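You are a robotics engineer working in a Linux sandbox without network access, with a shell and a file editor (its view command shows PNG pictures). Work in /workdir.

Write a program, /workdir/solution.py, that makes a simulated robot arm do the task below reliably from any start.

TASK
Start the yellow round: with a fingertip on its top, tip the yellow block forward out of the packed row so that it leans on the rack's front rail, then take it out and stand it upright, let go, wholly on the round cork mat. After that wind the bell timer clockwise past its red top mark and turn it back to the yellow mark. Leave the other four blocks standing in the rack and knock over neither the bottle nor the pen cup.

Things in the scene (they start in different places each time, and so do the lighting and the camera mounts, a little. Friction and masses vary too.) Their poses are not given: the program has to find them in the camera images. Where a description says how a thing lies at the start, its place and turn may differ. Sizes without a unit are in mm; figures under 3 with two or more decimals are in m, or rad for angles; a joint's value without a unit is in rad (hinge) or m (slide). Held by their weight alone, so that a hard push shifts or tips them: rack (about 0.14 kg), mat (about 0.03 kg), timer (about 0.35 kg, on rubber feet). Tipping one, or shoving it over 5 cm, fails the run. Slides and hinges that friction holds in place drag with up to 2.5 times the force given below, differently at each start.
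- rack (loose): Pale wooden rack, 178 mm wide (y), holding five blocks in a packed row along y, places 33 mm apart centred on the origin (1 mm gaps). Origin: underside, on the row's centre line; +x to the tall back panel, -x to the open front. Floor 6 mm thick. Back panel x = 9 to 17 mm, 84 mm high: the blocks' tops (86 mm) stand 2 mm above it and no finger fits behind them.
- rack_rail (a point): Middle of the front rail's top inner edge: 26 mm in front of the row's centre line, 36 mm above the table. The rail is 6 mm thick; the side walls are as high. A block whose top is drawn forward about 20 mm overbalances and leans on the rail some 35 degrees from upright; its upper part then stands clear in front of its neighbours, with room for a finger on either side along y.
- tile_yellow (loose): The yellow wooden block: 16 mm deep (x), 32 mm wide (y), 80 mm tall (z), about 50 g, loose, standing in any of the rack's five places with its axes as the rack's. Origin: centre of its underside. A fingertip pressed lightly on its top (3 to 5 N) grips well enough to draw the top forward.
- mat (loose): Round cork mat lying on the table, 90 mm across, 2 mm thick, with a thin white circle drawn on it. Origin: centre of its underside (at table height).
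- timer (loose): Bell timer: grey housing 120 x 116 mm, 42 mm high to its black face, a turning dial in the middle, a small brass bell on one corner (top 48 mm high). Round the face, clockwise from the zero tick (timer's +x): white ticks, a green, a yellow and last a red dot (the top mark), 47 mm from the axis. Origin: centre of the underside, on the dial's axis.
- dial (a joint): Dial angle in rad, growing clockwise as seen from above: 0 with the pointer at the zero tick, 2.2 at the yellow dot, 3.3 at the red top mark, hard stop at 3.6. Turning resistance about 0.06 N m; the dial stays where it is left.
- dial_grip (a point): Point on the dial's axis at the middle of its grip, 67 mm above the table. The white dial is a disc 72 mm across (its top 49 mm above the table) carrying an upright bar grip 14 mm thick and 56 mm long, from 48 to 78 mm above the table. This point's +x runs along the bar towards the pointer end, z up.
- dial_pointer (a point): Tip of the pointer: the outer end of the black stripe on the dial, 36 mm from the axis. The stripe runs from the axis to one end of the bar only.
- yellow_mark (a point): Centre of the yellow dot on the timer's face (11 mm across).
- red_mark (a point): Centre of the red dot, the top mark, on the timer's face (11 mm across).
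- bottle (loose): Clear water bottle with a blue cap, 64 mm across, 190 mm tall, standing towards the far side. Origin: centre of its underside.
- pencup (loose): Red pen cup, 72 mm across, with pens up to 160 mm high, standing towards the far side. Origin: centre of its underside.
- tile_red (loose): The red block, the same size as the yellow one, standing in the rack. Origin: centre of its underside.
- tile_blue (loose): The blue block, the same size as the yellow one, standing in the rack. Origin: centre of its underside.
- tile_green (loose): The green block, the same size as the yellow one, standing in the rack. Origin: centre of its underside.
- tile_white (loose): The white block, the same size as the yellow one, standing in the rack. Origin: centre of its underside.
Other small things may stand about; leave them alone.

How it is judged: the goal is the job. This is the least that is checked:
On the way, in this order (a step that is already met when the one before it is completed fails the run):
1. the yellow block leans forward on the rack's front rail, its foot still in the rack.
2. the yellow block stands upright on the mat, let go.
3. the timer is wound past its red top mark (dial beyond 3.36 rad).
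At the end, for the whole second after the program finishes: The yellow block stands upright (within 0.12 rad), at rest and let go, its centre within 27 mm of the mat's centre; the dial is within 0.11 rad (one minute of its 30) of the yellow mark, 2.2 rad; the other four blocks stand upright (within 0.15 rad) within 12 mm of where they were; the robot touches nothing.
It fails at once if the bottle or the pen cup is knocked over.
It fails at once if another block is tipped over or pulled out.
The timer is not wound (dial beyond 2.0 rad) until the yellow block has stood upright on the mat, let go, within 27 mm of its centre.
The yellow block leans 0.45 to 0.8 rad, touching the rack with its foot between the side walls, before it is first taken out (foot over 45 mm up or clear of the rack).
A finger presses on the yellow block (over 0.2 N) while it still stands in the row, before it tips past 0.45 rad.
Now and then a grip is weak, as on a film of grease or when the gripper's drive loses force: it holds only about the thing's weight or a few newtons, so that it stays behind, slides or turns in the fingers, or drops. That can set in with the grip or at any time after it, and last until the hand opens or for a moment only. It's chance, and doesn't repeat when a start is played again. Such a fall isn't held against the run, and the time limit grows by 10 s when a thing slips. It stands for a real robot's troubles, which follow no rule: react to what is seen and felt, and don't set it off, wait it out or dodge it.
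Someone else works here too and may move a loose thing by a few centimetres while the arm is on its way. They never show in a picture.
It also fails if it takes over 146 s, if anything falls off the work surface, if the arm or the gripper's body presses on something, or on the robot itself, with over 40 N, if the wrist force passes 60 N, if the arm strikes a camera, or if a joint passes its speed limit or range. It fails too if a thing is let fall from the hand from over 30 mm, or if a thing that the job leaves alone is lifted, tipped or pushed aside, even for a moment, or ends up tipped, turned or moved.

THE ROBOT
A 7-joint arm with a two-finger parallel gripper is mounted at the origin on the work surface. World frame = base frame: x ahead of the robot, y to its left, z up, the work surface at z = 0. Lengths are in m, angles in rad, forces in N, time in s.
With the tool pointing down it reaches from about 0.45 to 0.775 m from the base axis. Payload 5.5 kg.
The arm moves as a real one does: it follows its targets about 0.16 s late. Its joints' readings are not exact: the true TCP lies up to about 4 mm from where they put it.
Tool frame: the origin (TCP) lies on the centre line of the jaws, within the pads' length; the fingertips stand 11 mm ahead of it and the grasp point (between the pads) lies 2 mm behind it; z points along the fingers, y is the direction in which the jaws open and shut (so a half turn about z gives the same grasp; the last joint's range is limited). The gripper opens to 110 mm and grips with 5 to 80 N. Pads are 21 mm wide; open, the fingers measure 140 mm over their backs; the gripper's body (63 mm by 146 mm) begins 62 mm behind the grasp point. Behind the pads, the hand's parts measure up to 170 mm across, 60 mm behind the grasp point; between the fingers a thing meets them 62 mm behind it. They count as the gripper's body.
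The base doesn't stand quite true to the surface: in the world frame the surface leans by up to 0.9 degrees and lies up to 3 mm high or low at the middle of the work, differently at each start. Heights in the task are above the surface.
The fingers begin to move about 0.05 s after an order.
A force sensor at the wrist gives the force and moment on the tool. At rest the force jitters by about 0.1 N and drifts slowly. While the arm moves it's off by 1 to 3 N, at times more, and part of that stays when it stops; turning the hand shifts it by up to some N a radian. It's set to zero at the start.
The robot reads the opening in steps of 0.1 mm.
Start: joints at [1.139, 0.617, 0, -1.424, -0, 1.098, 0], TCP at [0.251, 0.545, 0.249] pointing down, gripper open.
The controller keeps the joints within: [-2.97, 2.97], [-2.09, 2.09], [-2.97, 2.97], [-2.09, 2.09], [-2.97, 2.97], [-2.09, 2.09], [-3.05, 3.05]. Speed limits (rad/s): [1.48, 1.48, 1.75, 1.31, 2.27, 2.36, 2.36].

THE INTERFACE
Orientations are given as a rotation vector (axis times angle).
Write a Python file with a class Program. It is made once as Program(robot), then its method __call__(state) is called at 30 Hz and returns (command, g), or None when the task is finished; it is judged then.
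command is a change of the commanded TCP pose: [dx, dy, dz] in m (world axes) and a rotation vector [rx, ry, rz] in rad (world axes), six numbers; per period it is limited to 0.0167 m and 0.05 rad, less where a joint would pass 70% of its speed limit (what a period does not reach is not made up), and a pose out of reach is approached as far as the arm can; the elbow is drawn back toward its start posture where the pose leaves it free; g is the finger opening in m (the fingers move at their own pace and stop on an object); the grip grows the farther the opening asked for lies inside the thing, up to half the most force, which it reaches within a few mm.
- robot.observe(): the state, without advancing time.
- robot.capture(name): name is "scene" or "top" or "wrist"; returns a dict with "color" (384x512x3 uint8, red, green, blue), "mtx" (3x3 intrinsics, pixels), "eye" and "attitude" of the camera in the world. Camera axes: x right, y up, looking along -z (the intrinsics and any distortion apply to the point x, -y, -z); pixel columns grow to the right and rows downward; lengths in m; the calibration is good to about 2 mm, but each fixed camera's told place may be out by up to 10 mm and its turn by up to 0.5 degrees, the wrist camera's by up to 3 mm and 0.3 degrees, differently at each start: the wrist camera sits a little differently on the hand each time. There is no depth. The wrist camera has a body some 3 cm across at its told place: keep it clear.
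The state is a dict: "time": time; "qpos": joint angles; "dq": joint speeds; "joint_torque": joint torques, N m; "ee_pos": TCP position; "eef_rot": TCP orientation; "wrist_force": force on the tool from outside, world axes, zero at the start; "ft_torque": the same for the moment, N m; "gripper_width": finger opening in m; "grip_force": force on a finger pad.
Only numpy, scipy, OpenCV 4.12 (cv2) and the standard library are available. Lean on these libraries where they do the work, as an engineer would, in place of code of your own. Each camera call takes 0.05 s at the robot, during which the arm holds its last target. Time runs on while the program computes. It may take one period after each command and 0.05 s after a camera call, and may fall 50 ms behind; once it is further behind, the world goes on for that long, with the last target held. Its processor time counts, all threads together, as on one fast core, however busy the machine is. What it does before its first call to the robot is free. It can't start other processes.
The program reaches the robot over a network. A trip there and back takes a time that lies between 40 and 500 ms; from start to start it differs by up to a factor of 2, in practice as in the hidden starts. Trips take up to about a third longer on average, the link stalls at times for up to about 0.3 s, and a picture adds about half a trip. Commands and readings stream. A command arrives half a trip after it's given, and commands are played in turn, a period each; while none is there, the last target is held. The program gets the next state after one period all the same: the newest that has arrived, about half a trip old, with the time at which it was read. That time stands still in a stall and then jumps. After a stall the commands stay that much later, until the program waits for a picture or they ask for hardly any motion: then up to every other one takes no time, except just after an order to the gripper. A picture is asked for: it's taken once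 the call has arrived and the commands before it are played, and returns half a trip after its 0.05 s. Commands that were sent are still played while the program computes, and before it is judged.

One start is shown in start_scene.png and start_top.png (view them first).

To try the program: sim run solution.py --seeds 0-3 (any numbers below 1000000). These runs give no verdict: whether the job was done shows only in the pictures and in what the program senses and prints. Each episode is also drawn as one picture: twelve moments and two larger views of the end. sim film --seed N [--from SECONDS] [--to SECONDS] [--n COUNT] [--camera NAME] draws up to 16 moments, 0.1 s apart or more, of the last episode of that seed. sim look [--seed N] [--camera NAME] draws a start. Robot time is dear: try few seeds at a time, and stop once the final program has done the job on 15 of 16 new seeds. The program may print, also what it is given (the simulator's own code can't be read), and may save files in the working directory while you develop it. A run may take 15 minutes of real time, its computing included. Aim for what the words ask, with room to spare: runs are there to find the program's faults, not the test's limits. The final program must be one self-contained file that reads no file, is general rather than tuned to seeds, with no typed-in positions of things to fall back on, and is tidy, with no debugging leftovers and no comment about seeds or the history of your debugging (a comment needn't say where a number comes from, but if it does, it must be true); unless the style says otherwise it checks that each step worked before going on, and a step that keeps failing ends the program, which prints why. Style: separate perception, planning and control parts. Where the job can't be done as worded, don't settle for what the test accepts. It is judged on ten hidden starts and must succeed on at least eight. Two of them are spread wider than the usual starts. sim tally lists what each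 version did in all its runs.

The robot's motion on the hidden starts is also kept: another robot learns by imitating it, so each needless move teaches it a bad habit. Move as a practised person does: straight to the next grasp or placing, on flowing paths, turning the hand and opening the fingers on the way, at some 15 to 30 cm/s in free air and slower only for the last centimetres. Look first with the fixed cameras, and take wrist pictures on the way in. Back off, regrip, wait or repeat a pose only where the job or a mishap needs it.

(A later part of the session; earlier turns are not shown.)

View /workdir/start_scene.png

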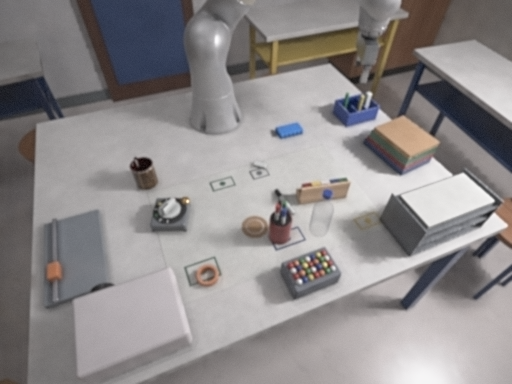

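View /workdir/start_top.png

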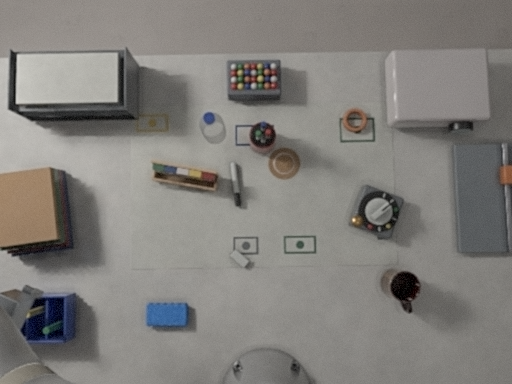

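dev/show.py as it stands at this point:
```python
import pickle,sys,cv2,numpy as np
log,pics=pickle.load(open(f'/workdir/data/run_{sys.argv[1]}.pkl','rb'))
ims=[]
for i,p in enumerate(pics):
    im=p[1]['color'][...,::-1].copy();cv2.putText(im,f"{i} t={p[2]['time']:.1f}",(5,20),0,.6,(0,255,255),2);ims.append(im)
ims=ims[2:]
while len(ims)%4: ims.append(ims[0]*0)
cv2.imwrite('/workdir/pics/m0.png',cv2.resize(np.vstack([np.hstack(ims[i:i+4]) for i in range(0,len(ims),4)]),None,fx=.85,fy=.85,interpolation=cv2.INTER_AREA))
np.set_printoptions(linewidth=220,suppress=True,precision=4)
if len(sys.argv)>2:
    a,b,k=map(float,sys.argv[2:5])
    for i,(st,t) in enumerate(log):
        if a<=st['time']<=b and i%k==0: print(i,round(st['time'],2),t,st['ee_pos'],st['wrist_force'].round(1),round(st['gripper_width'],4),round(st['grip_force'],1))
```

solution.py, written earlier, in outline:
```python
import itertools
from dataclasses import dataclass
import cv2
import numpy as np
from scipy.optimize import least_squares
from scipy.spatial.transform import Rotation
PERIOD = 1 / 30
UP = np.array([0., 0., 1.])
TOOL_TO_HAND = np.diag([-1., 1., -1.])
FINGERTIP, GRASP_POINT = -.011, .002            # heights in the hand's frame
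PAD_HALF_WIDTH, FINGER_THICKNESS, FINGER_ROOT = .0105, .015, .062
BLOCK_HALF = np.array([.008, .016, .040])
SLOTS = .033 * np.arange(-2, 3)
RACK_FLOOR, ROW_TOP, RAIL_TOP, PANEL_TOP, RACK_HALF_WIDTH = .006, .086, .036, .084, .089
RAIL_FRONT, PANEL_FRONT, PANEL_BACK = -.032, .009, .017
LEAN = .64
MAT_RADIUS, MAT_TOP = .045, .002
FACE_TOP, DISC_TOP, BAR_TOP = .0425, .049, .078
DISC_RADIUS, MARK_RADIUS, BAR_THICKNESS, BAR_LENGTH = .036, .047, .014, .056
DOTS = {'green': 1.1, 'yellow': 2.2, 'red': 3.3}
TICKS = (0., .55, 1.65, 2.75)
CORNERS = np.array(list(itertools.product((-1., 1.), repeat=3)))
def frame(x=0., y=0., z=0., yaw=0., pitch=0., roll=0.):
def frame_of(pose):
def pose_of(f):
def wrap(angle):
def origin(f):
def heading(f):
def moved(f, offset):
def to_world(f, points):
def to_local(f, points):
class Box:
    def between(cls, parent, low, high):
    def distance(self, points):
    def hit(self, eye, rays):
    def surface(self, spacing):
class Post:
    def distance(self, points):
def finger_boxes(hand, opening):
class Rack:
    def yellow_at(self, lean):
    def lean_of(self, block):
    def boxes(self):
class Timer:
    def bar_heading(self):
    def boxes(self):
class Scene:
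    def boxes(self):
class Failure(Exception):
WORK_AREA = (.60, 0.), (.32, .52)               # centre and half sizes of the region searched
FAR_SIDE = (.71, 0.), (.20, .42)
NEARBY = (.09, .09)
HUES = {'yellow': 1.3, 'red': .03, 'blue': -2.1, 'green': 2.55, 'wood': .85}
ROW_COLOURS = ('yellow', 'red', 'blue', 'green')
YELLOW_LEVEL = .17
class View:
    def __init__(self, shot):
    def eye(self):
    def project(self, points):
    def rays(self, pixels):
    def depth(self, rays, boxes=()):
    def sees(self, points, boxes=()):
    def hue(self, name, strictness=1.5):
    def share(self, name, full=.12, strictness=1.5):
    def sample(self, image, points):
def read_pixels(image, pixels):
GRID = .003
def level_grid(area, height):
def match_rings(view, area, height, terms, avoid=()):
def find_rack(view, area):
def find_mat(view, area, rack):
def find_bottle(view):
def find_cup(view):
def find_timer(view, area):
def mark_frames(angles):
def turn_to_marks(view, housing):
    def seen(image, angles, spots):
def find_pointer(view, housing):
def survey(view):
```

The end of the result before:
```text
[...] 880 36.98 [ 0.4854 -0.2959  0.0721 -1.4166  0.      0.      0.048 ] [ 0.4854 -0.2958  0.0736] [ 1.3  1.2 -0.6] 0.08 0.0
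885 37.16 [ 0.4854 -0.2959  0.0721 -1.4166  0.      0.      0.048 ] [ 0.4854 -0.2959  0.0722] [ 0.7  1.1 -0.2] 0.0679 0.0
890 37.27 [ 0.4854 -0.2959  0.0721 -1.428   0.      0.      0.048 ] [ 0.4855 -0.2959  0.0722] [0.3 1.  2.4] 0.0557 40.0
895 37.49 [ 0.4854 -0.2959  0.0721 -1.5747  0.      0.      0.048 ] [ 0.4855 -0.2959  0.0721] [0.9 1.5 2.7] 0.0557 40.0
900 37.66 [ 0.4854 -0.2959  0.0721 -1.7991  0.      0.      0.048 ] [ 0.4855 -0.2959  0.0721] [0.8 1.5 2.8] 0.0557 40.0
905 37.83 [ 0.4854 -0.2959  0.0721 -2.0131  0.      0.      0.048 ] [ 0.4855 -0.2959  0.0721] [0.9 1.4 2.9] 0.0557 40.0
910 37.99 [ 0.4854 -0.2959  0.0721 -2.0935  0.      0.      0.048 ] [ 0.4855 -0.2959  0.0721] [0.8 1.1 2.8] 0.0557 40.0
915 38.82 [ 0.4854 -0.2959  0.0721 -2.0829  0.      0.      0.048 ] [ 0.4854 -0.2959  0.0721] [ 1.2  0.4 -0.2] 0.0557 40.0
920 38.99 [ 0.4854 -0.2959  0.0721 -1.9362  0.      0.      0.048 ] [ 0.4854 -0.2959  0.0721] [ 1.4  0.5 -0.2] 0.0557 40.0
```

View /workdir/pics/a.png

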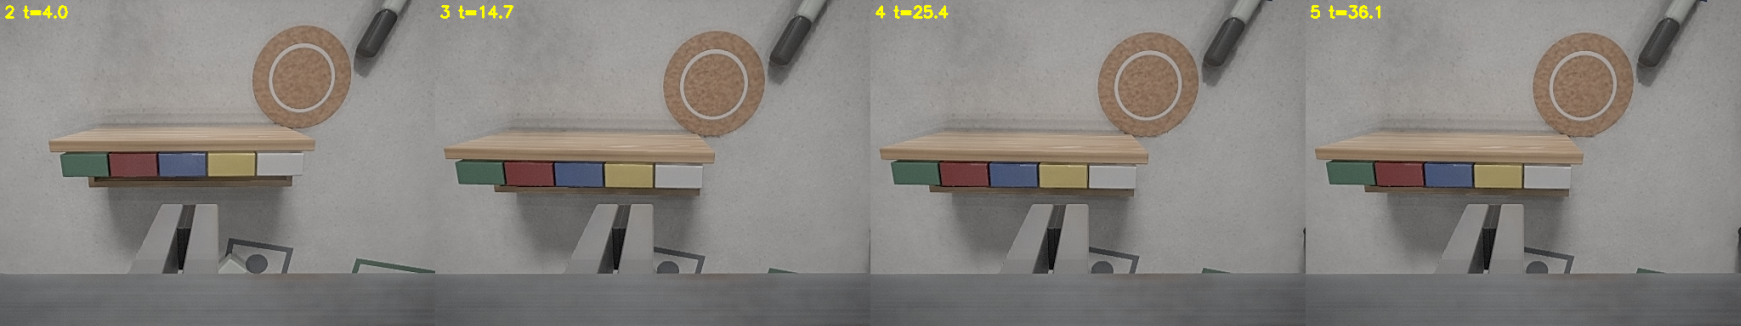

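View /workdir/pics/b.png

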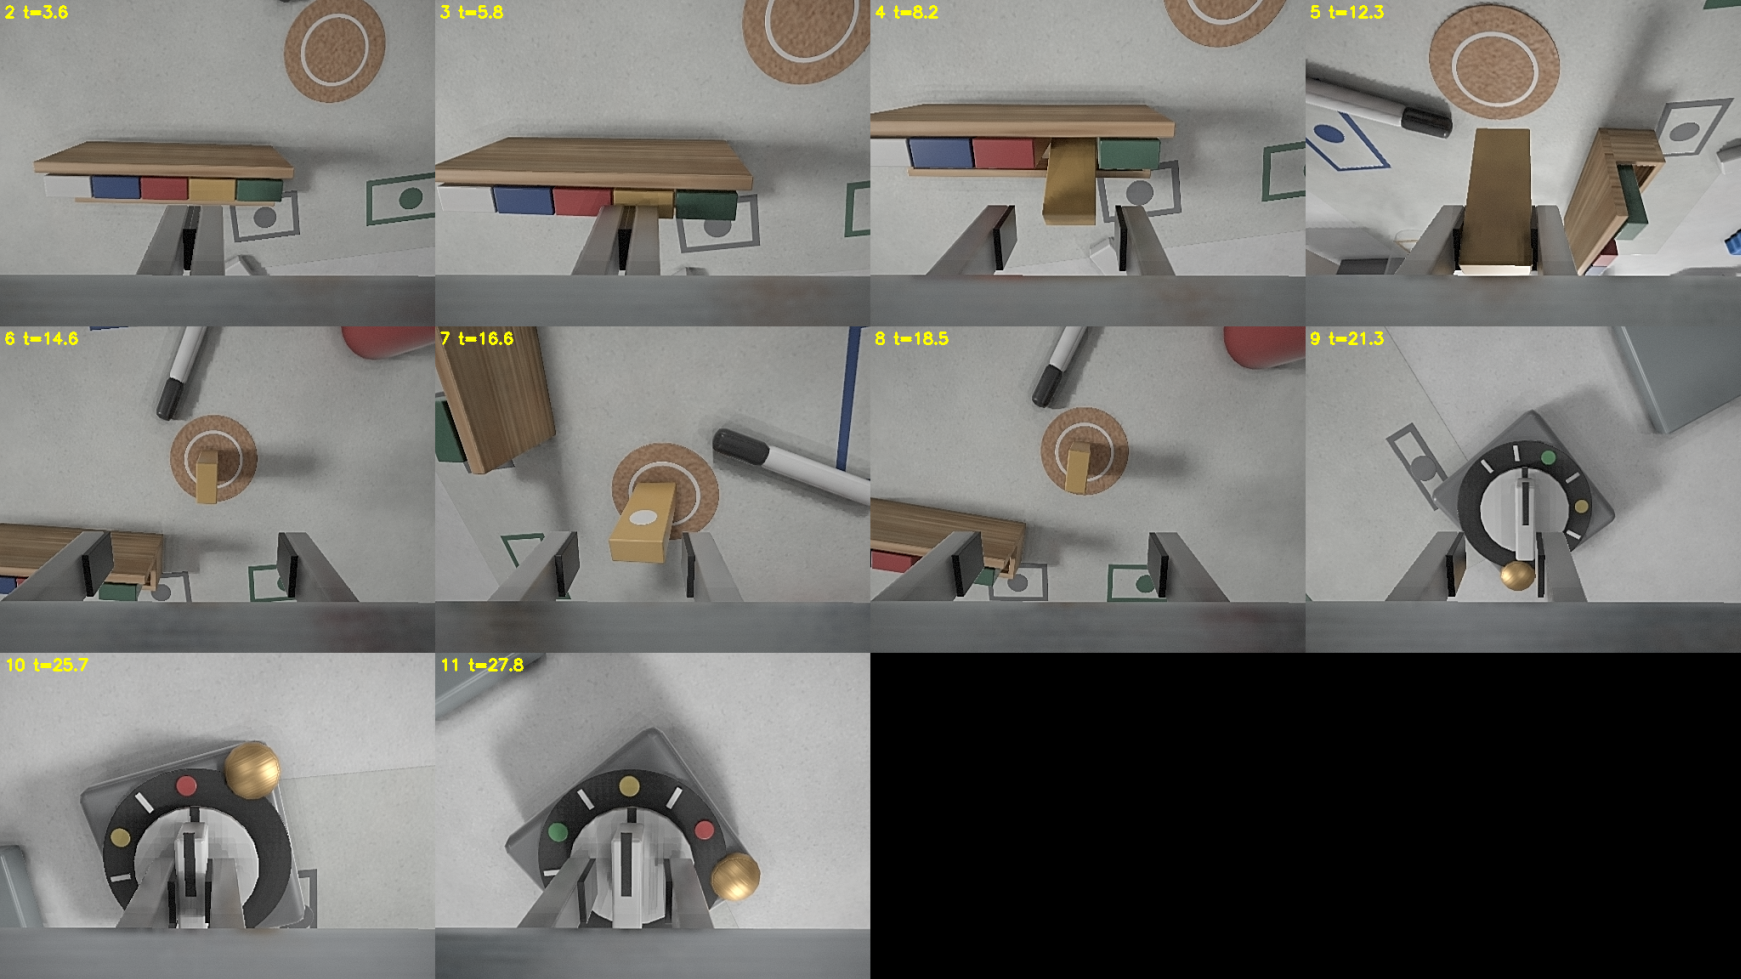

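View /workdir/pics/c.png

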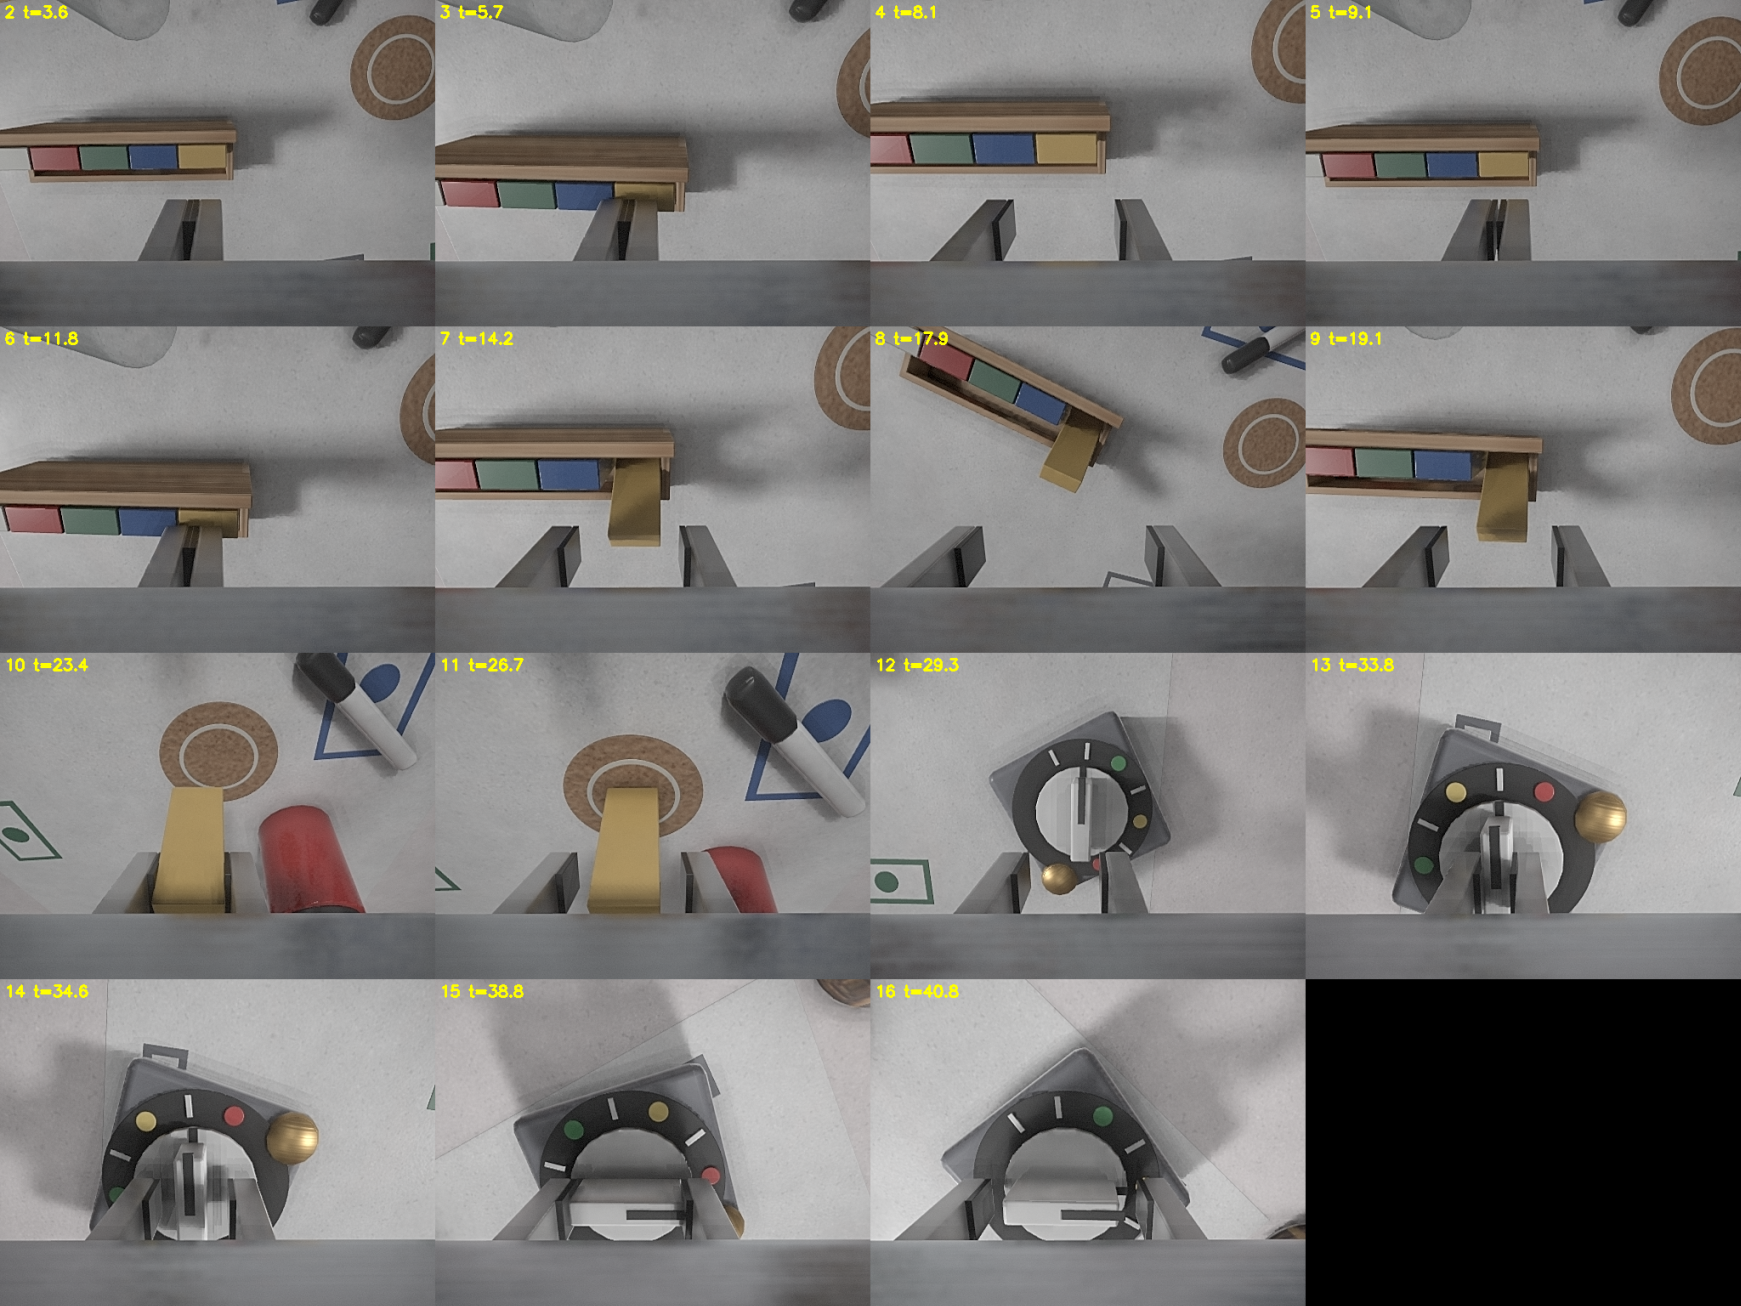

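```bash
cd /workdir; cat > dev/lib.py <<'E'
import sys,pickle,time;sys.path.insert(0,'/workdir')
import solution as S
from solution import *
np.set_printoptions(linewidth=220,suppress=True,precision=4)
class Run:
    def __init__(s,i):
        s.log,s.pics=pickle.load(open(f'/workdir/data/run_{i}.pkl','rb'))
        st=s.pics[1][2];hand=frame(*st['ee_pos']);hand[:3,:3]=Rotation.from_rotvec(st['eef_rot']).as_matrix()@TOOL_TO_HAND
        s.cam=WristCamera(s.pics[1][1],hand,st['gripper_width']);s.scene,_=survey(View(s.pics[0][1]))
    def view(s,k): return s.cam.view(s.pics[k][1],s.pics[k][2]['gripper_width'])
def draw(v,boxes,z=4,crop=None):
    im=cv2.resize(v.rgb[...,::-1].astype(np.uint8),None,fx=z,fy=z,interpolation=cv2.INTER_CUBIC)
    for b in boxes:
        for a,c in itertools.combinations(CORNERS,2):
            if (a==c).sum()==2:
                p=to_world(b.frame,np.linspace(a,c,14)*b.half)
                for u in v.project(p[v.sees(p,[Box(x.frame,x.half-.0005) for x in boxes])]): cv2.circle(im,tuple(((u+.5)*z-.5).round().astype(int).tolist()),1,(0,255,0),-1)
    return im if crop is None else im[crop[0]*z:crop[1]*z,crop[2]*z:crop[3]*z]
E
cat > dev/t3.py <<'E'
from lib import *
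ims=[]
for i,k in((3,2),(4,2),(1,2),(2,2)):
    r=Run(i);v=r.view(k);g=find_rack(v,(origin(r.scene.rack.yellow_at(0))[:2],NEARBY));e=measure_rack(v,g)
    u=v.project(origin(e.frame)+.086*UP).astype(int);x=max(u[0]-190,0)
    ims.append(draw(v,e.boxes()[:2]+[Box(e.frame@frame(0,y,.046),BLOCK_HALF) for y in SLOTS],4,(u[1]-60,u[1]+35,x,x+380)))
    for n,p in dict(y=[0,e.slots['yellow'],.086],wood=[.013,0,.084],back=[.017,0,.04]).items():
        pts=to_world(e.frame,[np.add(p,[0,d,0]) for d in np.linspace(-.01,.01,9)])[None];a,b=[v.sample(c,pts).mean() for c in v.chroma];print(i,n,np.arctan2(b,a).round(2),np.hypot(a,b).round(2))
    pts=(r.scene.mat+np.random.uniform(-.01,.01,(30,3))*[1,1,0])[None];a,b=[v.sample(c,pts).mean() for c in v.chroma];print(i,'mat',np.arctan2(b,a).round(2),np.hypot(a,b).round(2))
cv2.imwrite('/workdir/pics/z.png',np.vstack(ims))
r=Run(1)
for k,pts in((5,[(230,170),(230,250),(230,300),(220,120),(350,200)]),(7,[(260,200),(235,265),(300,230),(70,80)]),(4,[(235,200),(235,255)])):
    v=r.view(k)
    for x,y in pts:
        a,b=[c[y-2:y+3,x-2:x+3].mean() for c in v.chroma];print(k,x,y,v.rgb[y,x],np.arctan2(b,a).round(2),np.hypot(a,b).round(2))
E
cd dev; python3 t3.py
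```

View /workdir/pics/z.png

```text
3 y 1.35 0.35
3 wood 0.89 0.22
3 back 0.85 0.11
3 mat 0.74 0.23
4 y 1.19 0.38
4 wood 0.85 0.23
4 back 0.85 0.24
4 mat 0.77 0.26
1 y 1.11 0.4
1 wood 0.82 0.24
1 back 0.9 0.23
1 mat 0.72 0.26
2 y 1.13 0.4
2 wood 0.87 0.22
2 back 0.91 0.25
2 mat 0.7 0.23
5 230 170 [107.  89.  62.] 1.05 0.33
5 230 250 [95. 78. 59.] 0.93 0.3
5 230 300 [89. 74. 53.] 1.01 0.32
5 220 120 [132. 114.  99.] 0.66 0.14
5 350 200 [117.  97.  75.] 0.87 0.26
7 260 200 [168. 138.  91.] 1.1 0.41
7 235 265 [152. 127.  87.] 1.1 0.36
7 300 230 [134. 109.  89.] 0.72 0.26
7 70 80 [101.  86.  68.] 0.9 0.27
4 235 200 [131. 106.  66.] 1.12 0.45
4 235 255 [120. 103.  77.] 1.03 0.3
```

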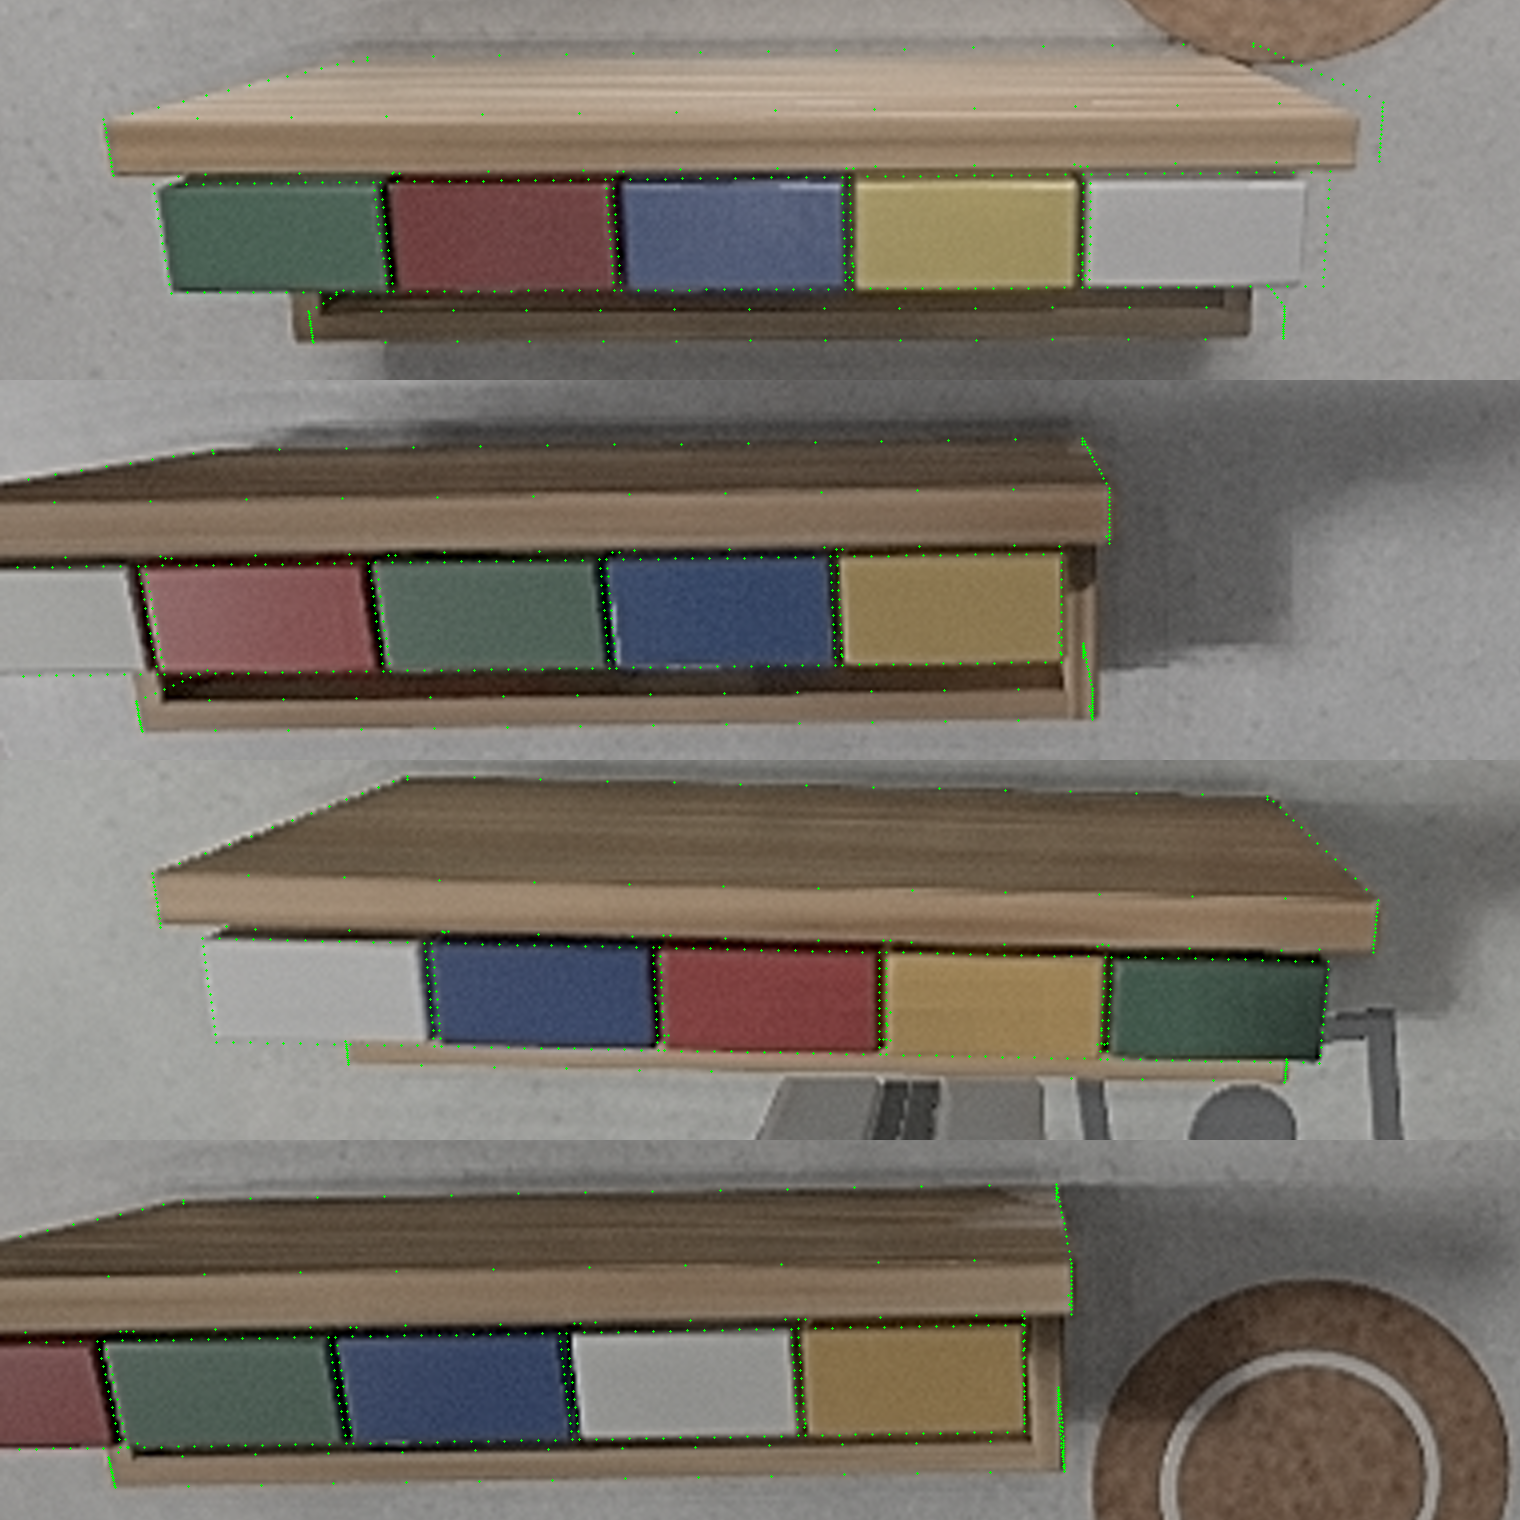

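```bash
cd /workdir/dev; cat > t4.py <<'E'
from lib import *
for i in(4,2,1):
    log,pics=pickle.load(open(f'/workdir/data/run_{i}.pkl','rb'));print('run',i)
    for k,(st,t) in enumerate(log):
        if k%6==0 and st['grip_force']>5 and t[1]<-.15:
            h=frame(*st['ee_pos']);h[:3,:3]=Rotation.from_rotvec(st['eef_rot']).as_matrix()@TOOL_TO_HAND
            print(round(st['time'],1),(pose_of(h)-t[:6]*[1,1,1,0,0,0])*[1e3,1e3,1e3,1,1,1],st['wrist_force'].round(1),st['ft_torque'].round(3),round(st['gripper_width'],4),st['qpos'][[2,6]].round(2))
log,pics=pickle.load(open(f'/workdir/data/run_4.pkl','rb'))
for k,(st,t) in enumerate(log):
    if k%3==0 and (4.2<st['time']<7.5 or 15.5<st['time']<17.2): print(round(st['time'],2),t,st['ee_pos'],st['wrist_force'].round(1),round(st['gripper_width'],4),round(st['grip_force'],1))
E
python3 t4.py; python3 show.py 2
```

View /workdir/pics/m0.png

```text
run 4
30.9 [0.0008 0.0186 0.0402 0.003  0.     0.0001] [-0.4  1.5  1.8] [ 0.147  0.063 -0.024] 0.0138 [-0.15 -0.67]
31.0 [0.011  0.0243 0.0398 0.003  0.     0.0001] [-0.6  1.9  2.2] [ 0.19   0.068 -0.025] 0.0138 [-0.14 -0.66]
31.3 [ 0.0122  0.0039  0.0488 -0.0076  0.      0.    ] [-0.6  1.3  2.5] [0.175 0.091 0.141] 0.0138 [-0.13 -0.65]
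31.5 [-0.022   0.0511  0.0277 -0.1481  0.0002  0.0002] [-0.9  2.4  3.3] [0.254 0.098 0.14 ] 0.0138 [-0.15 -0.53]
31.7 [-0.0556  0.0379 -0.0078 -0.4091  0.0003  0.0001] [-1.2  2.7  3.9] [0.066 0.198 0.153] 0.0138 [-0.2  -0.31]
31.9 [-0.0426  0.0036 -0.0132 -0.666   0.0002 -0.0001] [0.5 1.1 1.9] [-0.164  0.055  0.158] 0.0138 [-0.25 -0.09]
32.1 [-0.0028 -0.106  -0.0077 -0.9471 -0.0001 -0.0001] [0.7 0.  0.8] [-0.445  0.074  0.142] 0.0138 [-0.3   0.16]
32.3 [ 0.0045 -0.1178  0.0091 -1.2059 -0.0002 -0.0001] [1.2 0.3 1.8] [-0.436  0.11   0.113] 0.0138 [-0.34  0.39]
32.5 [ 0.0749 -0.1916  0.0575 -1.4758 -0.0004  0.0002] [ 1.9 -0.2  1.7] [-0.599  0.072  0.155] 0.0138 [-0.38  0.63]
32.7 [ 0.0689 -0.1951  0.0771 -1.7458 -0.0004  0.0003] [ 1.9 -0.5  3.1] [-0.591  0.197  0.161] 0.0138 [-0.41  0.87]
32.9 [ 0.0479 -0.2261  0.1025 -2.0271 -0.0003  0.0003] [ 1.2 -1.   3.5] [-0.65   0.346  0.155] 0.0138 [-0.44  1.12]
33.1 [ 0.0278 -0.2848  0.1223 -2.2858 -0.0003  0.0005] [ 1.2 -1.7  4.3] [-0.697  0.471  0.166] 0.0138 [-0.47  1.36]
33.3 [ 0.0087 -0.3426  0.1486 -2.5559 -0.0002  0.0006] [ 1.  -2.9  5.6] [-0.777  0.591  0.16 ] 0.0138 [-0.5   1.61]
34.0 [-0.0169 -0.4194  0.1896 -2.9918  0.0001  0.0007] [ 0.2 -3.9  5.7] [-0.825  0.758  0.128] 0.0138 [-0.51  2.04]
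37.3 [ 0.1024 -0.0051  0.1066 -1.4166 -0.0001  0.0002] [-1.2  0.7  1.7] [-0.057  0.311  0.051] 0.0557 [0.03 0.89]
37.3 [ 0.0692 -0.0085  0.0925 -1.4166 -0.0001  0.0001] [0.3 1.  2.4] [0.059 0.094 0.051] 0.0557 [0.03 0.89]
37.7 [ 0.0579 -0.0203  0.0815 -1.4166 -0.0001  0.0001] [0.8 1.5 2.8] [0.096 0.05  0.031] 0.0557 [0.02 0.89]
37.9 [ 0.0618 -0.0205  0.0827 -1.4193 -0.0001  0.0001] [1.  1.3 2.6] [0.089 0.049 0.137] 0.0557 [0.02 0.89]
38.1 [-0.0081 -0.0469  0.0464 -1.5163  0.     -0.    ] [0.7 0.7 3.4] [-0.008  0.134  0.159] 0.0557 [-0.    0.97]
38.9 [ 0.0114 -0.0417  0.0143 -2.0935 -0.0001  0.0001] [ 1.4  0.5 -0.1] [-0.132  0.039  0.104] 0.0557 [-0.12  1.44]
39.1 [-0.0315 -0.1139  0.0103 -2.0942 -0.0001  0.0001] [1.3 0.2 0. ] [-0.214  0.063  0.099] 0.0557 [-0.12  1.45]
39.3 [-0.0048  0.0129  0.0009 -2.0578 -0.     -0.0001] [1.4 1.2 0.9] [-0.054  0.069 -0.124] 0.0557 [-0.11  1.42]
39.5 [ 0.0804  0.0663 -0.0029 -1.8441  0.0001 -0.    ] [3.  1.5 3.7] [ 0.18  -0.307 -0.117] 0.0557 [-0.05  1.25]
39.7 [ 0.1553  0.1     0.0278 -1.5931  0.0002  0.0001] [4.1 2.5 4.6] [ 0.339 -0.442 -0.126] 0.0557 [0.01 1.05]
39.9 [ 0.2438  0.148   0.0771 -1.3127  0.0001  0.0003] [3.3 3.7 5.8] [ 0.572 -0.527 -0.115] 0.0557 [0.08 0.83]
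40.1 [ 0.304   0.1818  0.1184 -1.0554 -0.0001  0.0005] [3.2 4.4 6.3] [ 0.768 -0.596 -0.118] 0.0557 [0.13 0.62]
40.3 [ 0.3221  0.1434  0.1767 -0.8599 -0.0003  0.0005] [2.9 4.2 6.1] [ 0.88  -0.518 -0.101] 0.0557 [0.17 0.45]
run 2
30.2 [-0.0168  0.0193  0.0665  0.9643  0.      0.0001] [-0.8  0.6  2.8] [0.124 0.201 0.   ] 0.0557 [-0.08 -1.38]
30.4 [-0.0141  0.017   0.0696  0.9643 -0.      0.0001] [-1.1  0.8  3.2] [0.14  0.206 0.001] 0.0557 [-0.08 -1.38]
30.6 [-0.0082  0.0254  0.0708  0.964  -0.      0.0001] [-1.1  0.7  3.2] [0.155 0.215 0.101] 0.0557 [-0.07 -1.37]
30.8 [-0.0296  0.0499  0.0635  0.9124 -0.      0.0002] [-0.9  1.5  3.8] [0.277 0.228 0.124] 0.0557 [-0.08 -1.33]
31.0 [-0.0276 -0.0001  0.0349  0.6931  0.0001  0.0002] [ 0.1 -0.   3.1] [0.096 0.163 0.127] 0.0557 [-0.12 -1.14]
31.2 [-0.0469 -0.0829  0.0145  0.4184  0.0002  0.    ] [-0.2 -1.   3.1] [0.002 0.13  0.123] 0.0557 [-0.18 -0.9 ]
31.4 [-0.0191 -0.1004  0.0611  0.1828  0.0001 -0.    ] [ 0.5 -1.2  4. ] [0.056 0.16  0.126] 0.0557 [-0.22 -0.7 ]
31.6 [ 0.0175 -0.1407  0.1187 -0.0872 -0.     -0.0001] [-0.5 -2.3  6.4] [0.058 0.181 0.131] 0.0557 [-0.26 -0.46]
31.8 [ 0.0317 -0.2112  0.1775 -0.3797 -0.0002 -0.0002] [-1.7 -2.5  7. ] [-0.013  0.22   0.135] 0.0557 [-0.31 -0.2 ]
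32.0 [ 0.0393 -0.283   0.2297 -0.6498 -0.0003 -0.0002] [-2.5 -3.4  8. ] [-0.147  0.264  0.136] 0.0557 [-0.34  0.04]
32.2 [ 0.025  -0.3753  0.2609 -0.9198 -0.0005 -0.0001] [-2.7 -2.8  7.6] [-0.008  0.06   0.132] 0.0557 [-0.38  0.29]
32.4 [ 0.0113 -0.0358  0.1594 -1.1784  0.0001  0.    ] [-3.5 -1.1  6.6] [0.427 0.129 0.129] 0.0557 [-0.41  0.53]
33.3 [-0.0784 -0.2096  0.2016 -1.9906 -0.0001 -0.    ] [-4.8 -1.8  8. ] [0.033 0.507 0.092] 0.0557 [-0.46  1.3 ]
33.5 [-0.0707 -0.2099  0.2054 -1.9922 -0.0001 -0.    ] [-4.9 -1.8  7.8] [0.026 0.506 0.099] 0.0557 [-0.46  1.31]
33.7 [-0.0794 -0.2114  0.203  -1.9924 -0.0001 -0.0001] [-4.9 -1.8  7.9] [0.02  0.516 0.095] 0.0557 [-0.46  1.31]
33.9 [ 0.1142 -0.1402  0.1676 -1.9788 -0.0001  0.0004] [-1.7 -1.3  5.3] [ 0.068 -0.226 -0.106] 0.0557 [-0.44  1.3 ]
34.1 [ 0.1067 -0.0861  0.0805 -1.8481 -0.0001  0.0002] [ 0.2 -1.2  6.1] [ 0.281 -0.639 -0.132] 0.0557 [-0.39  1.21]
34.3 [ 0.1628 -0.03    0.0519 -1.602   0.      0.0002] [ 2.  -0.4  5.4] [ 0.456 -0.981 -0.12 ] 0.0557 [-0.31  1.02]
34.5 [ 0.2953 -0.0122  0.1031 -1.3232 -0.0002  0.0005] [ 1.9 -0.6  6.6] [ 0.429 -1.001 -0.108] 0.0557 [-0.22  0.8 ]
34.7 [ 0.3003  0.08    0.1298 -1.0647 -0.0002  0.0005] [2.6 0.7 6.1] [ 0.909 -1.1   -0.106] 0.0557 [-0.15  0.6 ]
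run 1
22.9 [-0.0039 -0.0122  0.0631 -0.5167  0.      0.    ] [-1.2 -0.1  2.6] [0.203 0.013 0.001] 0.0138 [-0.09 -0.37]
23.1 [ 0.0093 -0.0083  0.065  -0.5167  0.      0.    ] [-1.3  0.2  3. ] [0.254 0.019 0.007] 0.0138 [-0.08 -0.37]
23.3 [ 0.0297  0.0019  0.0718 -0.5238 -0.      0.    ] [-1.3 -0.1  3.4] [0.193 0.085 0.126] 0.0138 [-0.08 -0.36]
23.5 [-0.0283  0.0153  0.0491 -0.6353  0.0002  0.0001] [-1.1  0.4  3.9] [0.28  0.098 0.143] 0.0138 [-0.1  -0.26]
23.7 [-0.1146 -0.0086  0.0039 -0.8853  0.0003 -0.0001] [-1.8 -0.1  4.6] [0.09  0.321 0.144] 0.0138 [-0.15 -0.06]
23.9 [-0.1667 -0.0265 -0.0131 -1.1522  0.0003 -0.0003] [-3.3 -1.8  3.7] [-0.01   0.547  0.151] 0.0138 [-0.2   0.16]
24.1 [-0.1921 -0.0291 -0.0239 -1.4219  0.0003 -0.0004] [-2.2 -0.5  3.5] [0.009 0.545 0.131] 0.0138 [-0.25  0.39]
24.3 [-0.1958 -0.0172 -0.0331 -1.6919  0.0002 -0.0004] [-3.4 -1.2  2.9] [0.045 0.624 0.142] 0.0138 [-0.3   0.62]
24.5 [-0.2134 -0.0119 -0.0166 -1.9578  0.0001 -0.0005] [-3.1 -1.   4.3] [0.145 0.752 0.129] 0.0138 [-0.34  0.85]
24.7 [-0.2264 -0.0094 -0.0024 -2.2104 -0.     -0.0005] [-3.4 -0.7  3.5] [0.226 0.828 0.146] 0.0138 [-0.38  1.07]
24.9 [-0.2398 -0.0103  0.0092 -2.4795 -0.0002 -0.0005] [-3.9  0.4  4.8] [0.289 0.897 0.145] 0.0138 [-0.41  1.31]
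25.1 [-0.2077 -0.0181  0.0148 -2.7382 -0.0003 -0.0004] [-3.4  0.3  4.2] [0.242 0.8   0.13 ] 0.0138 [-0.44  1.55]
25.8 [-0.1853 -0.0695  0.0775 -3.2955 -0.0003 -0.0001] [-3.7 -0.2  5.2] [0.3   0.784 0.107] 0.0138 [-0.48  2.07]
26.0 [-0.1793 -0.0736  0.0821 -3.2979 -0.0003 -0.0001] [-3.4 -0.2  5.3] [0.28  0.793 0.116] 0.0138 [-0.48  2.08]
26.2 [-0.0255  0.0152  0.0516 -3.2802 -0.0001 -0.0002] [-1.1  0.5  5.4] [ 0.408  0.235 -0.15 ] 0.0138 [-0.46  2.07]
26.4 [-0.008   0.048  -0.0193 -3.1267 -0.0002 -0.0003] [1.5 0.3 6.3] [ 0.382 -0.233 -0.151] 0.0138 [-0.4   1.97]
26.6 [ 0.0687  0.0838 -0.0366 -2.8748 -0.0001 -0.0005] [3.4 0.7 6.3] [ 0.46  -0.567 -0.152] 0.0138 [-0.32  1.79]
26.8 [ 0.0756  0.1127 -0.0396 -2.6066  0.0001 -0.0005] [2.5 0.6 5.9] [ 0.463 -0.482 -0.157] 0.0138 [-0.23  1.59]
27.0 [ 0.0839  0.1251 -0.0402 -2.3481  0.0002 -0.0004] [2.  1.2 4. ] [ 0.497 -0.434 -0.147] 0.0138 [-0.16  1.4 ]
27.2 [ 0.098   0.1244  0.0092 -2.1263  0.0003 -0.0002] [2.2 1.6 3.5] [ 0.607 -0.323 -0.121] 0.0138 [-0.1   1.23]
4.29 [ 0.5675  0.1658  0.0978 -0.1666  0.06    0.08    0.    ] [0.5583 0.1577 0.1281] [ 0.5  0.8 -1.2] 0.0004 0.0
4.39 [ 0.5675  0.1658  0.0972 -0.1666  0.06    0.08    0.    ] [0.559  0.1583 0.1265] [-0.7  0.9  0.9] 0.0004 0.0
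4.5 [ 0.5675  0.1658  0.0971 -0.1666  0.06    0.08    0.    ] [0.5613 0.1605 0.1215] [-0.2  1.1  0.6] 0.0004 0.0
4.59 [ 0.5675  0.1658  0.097  -0.1666  0.06    0.08    0.    ] [0.564  0.1628 0.1146] [ 0.6  1.3 -0.4] 0.0004 0.0
4.7 [ 0.5675  0.1658  0.0969 -0.1666  0.06    0.08    0.    ] [0.5662 0.1646 0.1073] [ 0.8  0.7 -0.3] 0.0004 0.0
4.8 [ 0.5675  0.1658  0.0968 -0.1666  0.06    0.08    0.    ] [0.5671 0.1653 0.1025] [0.4 0.6 0.1] 0.0004 0.0
4.89 [ 0.5675  0.1658  0.0968 -0.1666  0.06    0.08    0.    ] [0.5673 0.1656 0.0996] [ 0.3  1.2 -0.2] 0.0004 0.0
4.99 [ 0.5675  0.1658  0.0967 -0.1666  0.06    0.08    0.    ] [0.5674 0.1657 0.098 ] [-0.2  0.8  3.2] 0.0004 1.8
5.73 [ 0.5673  0.1658  0.0971 -0.1666  0.06    0.08    0.    ] [0.568  0.1658 0.0975] [-2.2 -1.  24.9] 0.0004 12.4
5.83 [ 0.5662  0.166   0.0981 -0.1666  0.06    0.08    0.    ] [0.568  0.1658 0.0975] [-2.1 -1.1 25.2] 0.0004 12.5
5.94 [ 0.5638  0.1664  0.0987 -0.1666  0.06    0.08    0.    ] [0.568  0.1658 0.0975] [-2.3 -1.1 25.3] 0.0004 12.5
6.03 [ 0.5608  0.1669  0.0989 -0.1666  0.06    0.08    0.    ] [0.568  0.1659 0.0975] [-2.  -1.1 24.9] 0.0004 12.4
6.14 [ 0.5579  0.1674  0.0989 -0.1666  0.06    0.08    0.    ] [0.5679 0.1658 0.0976] [-1.5 -0.6 18.5] 0.0004 9.3
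6.24 [ 0.5549  0.1679  0.0988 -0.1666  0.06    0.08    0.    ] [0.5671 0.1659 0.0979] [0.3 0.1 6.1] 0.0004 3.1
6.34 [ 0.5519  0.1684  0.0986 -0.1666  0.06    0.08    0.    ] [0.5654 0.1661 0.0983] [0.2 0.7 0.7] 0.0004 0.3
6.44 [ 0.549   0.1689  0.0983 -0.1666  0.06    0.08    0.    ] [0.5629 0.1665 0.0986] [ 0.2  0.9 -0. ] 0.0004 0.0
6.55 [ 0.5461  0.1694  0.0979 -0.1666  0.06    0.08    0.    ] [0.5599 0.167  0.0988] [0.5 0.9 0.1] 0.0004 0.0
6.63 [ 0.5432  0.1699  0.0974 -0.1666  0.06    0.08    0.    ] [0.5575 0.1674 0.0988] [0.2 0.7 0.1] 0.0004 0.0
6.72 [ 0.5403  0.1703  0.0972 -0.1666  0.06    0.08    0.    ] [0.555  0.1679 0.0988] [0.2 1.1 0.1] 0.0004 0.0
6.83 [ 0.5378  0.1708  0.0988 -0.1666  0.06    0.08    0.    ] [0.5518 0.1684 0.0986] [ 0.4  1.1 -0.1] 0.0004 0.0
6.95 [ 0.5355  0.1711  0.1018 -0.1666  0.06    0.08    0.    ] [0.5484 0.169  0.0982] [0.5 1.1 0.4] 0.0004 0.0
7.05 [ 0.5333  0.1715  0.1051 -0.1666  0.06    0.08    0.    ] [0.5455 0.1695 0.0978] [0.2 1.1 0.3] 0.0004 0.0
7.14 [ 0.5315  0.1716  0.108  -0.1666  0.0603  0.0782  0.0013] [0.5428 0.1699 0.0974] [ 0.4  0.9 -0.3] 0.0004 0.0
7.25 [ 0.5326  0.1701  0.1084 -0.1666  0.0629  0.064   0.0114] [0.5399 0.1704 0.098 ] [ 0.2  1.  -0.3] 0.0004 0.0
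7.35 [ 0.5375  0.1666  0.1056 -0.1666  0.0681  0.0347  0.0323] [0.5374 0.1708 0.0999] [ 0.3  0.9 -0.1] 0.0004 0.0
7.45 [ 0.5419  0.1636  0.1029 -0.1665  0.0726  0.0099  0.05  ] [0.5351 0.1712 0.1027] [-0.1  0.9 -0.1] 0.0004 0.0
15.6 [ 0.5397  0.1627  0.0577 -0.1566  0.0503 -0.0122  0.03  ] [0.5397 0.1627 0.0579] [-0.1  1.   0.3] 0.0394 0.0
15.7 [ 0.5397  0.1627  0.0578 -0.1566  0.0503 -0.0122  0.03  ] [0.5397 0.1627 0.0578] [-0.1  1.   0.4] 0.0318 40.0
15.79 [ 0.5388  0.1628  0.0598 -0.1566  0.0503 -0.0122  0.03  ] [0.5397 0.1627 0.0577] [-0.3  0.9  0.9] 0.0318 40.0
15.9 [ 0.5355  0.1634  0.0671 -0.1566  0.0503 -0.0122  0.03  ] [0.5397 0.1627 0.0577] [-0.1  0.9  0.8] 0.0319 9.5
15.99 [ 0.5308  0.1642  0.0778 -0.1566  0.0503 -0.0122  0.03  ] [0.5397 0.1627 0.0577] [-0.   1.   0.4] 0.032 3.8
16.09 [ 0.526   0.165   0.0887 -0.1566  0.0503 -0.0122  0.03  ] [0.5397 0.1627 0.0578] [0.1 0.8 0.1] 0.032 3.7
16.18 [ 0.5211  0.1658  0.0997 -0.1565  0.0504 -0.0122  0.03  ] [0.5394 0.1627 0.0584] [ 0.2  1.2 -0.7] 0.032 3.7
16.28 [ 0.5142  0.1651  0.111  -0.1482  0.0535 -0.0121  0.03  ] [0.5378 0.1629 0.0618] [ 0.5  1.  -1.4] 0.032 3.7
16.38 [ 0.5042  0.1583  0.122  -0.0983  0.0727 -0.0118  0.03  ] [0.5346 0.1635 0.0691] [ 0.2  1.1 -1.1] 0.032 3.7
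16.5 [ 0.4981  0.1463  0.1294  0.0023  0.1112 -0.011   0.03  ] [0.5297 0.1644 0.0806] [ 0.3  1.  -0.4] 0.0319 3.7
16.6 [ 0.4984  0.1331  0.133   0.1234  0.1576 -0.0102  0.03  ] [0.525  0.1652 0.0912] [ 0.6 -0.1 -0.3] 0.0307 0.0
16.68 [ 0.5005  0.1238  0.1344  0.2124  0.1917 -0.0095  0.03  ] [0.5208 0.1655 0.0994] [ 0.7  0.7 -0.2] 0.0301 0.0
16.79 [ 0.5016  0.12    0.1348  0.2489  0.2057 -0.0093  0.03  ] [0.5119 0.1627 0.1124] [-0.6  2.3  0.8] 0.03 0.0
16.88 [ 0.5021  0.1209  0.1367  0.25    0.2009 -0.009   0.0314] [0.5047 0.1558 0.1213] [-1.3  2.6  1.2] 0.03 0.0
17.0 [ 0.5054  0.1272  0.145   0.2577  0.165  -0.0074  0.0419] [0.5    0.1429 0.1288] [-0.8  0.6  1. ] 0.03 0.0
17.09 [ 0.5121  0.1402  0.1545  0.2733  0.0918 -0.0041  0.0632] [0.4999 0.1329 0.1319] [0.4 0.2 0.4] 0.03 0.0
17.19 [ 0.5179  0.1521  0.1589  0.2874  0.0262 -0.0012  0.0824] [0.5009 0.1251 0.1337] [0.8 0.2 0.5] 0.03 0.0
```

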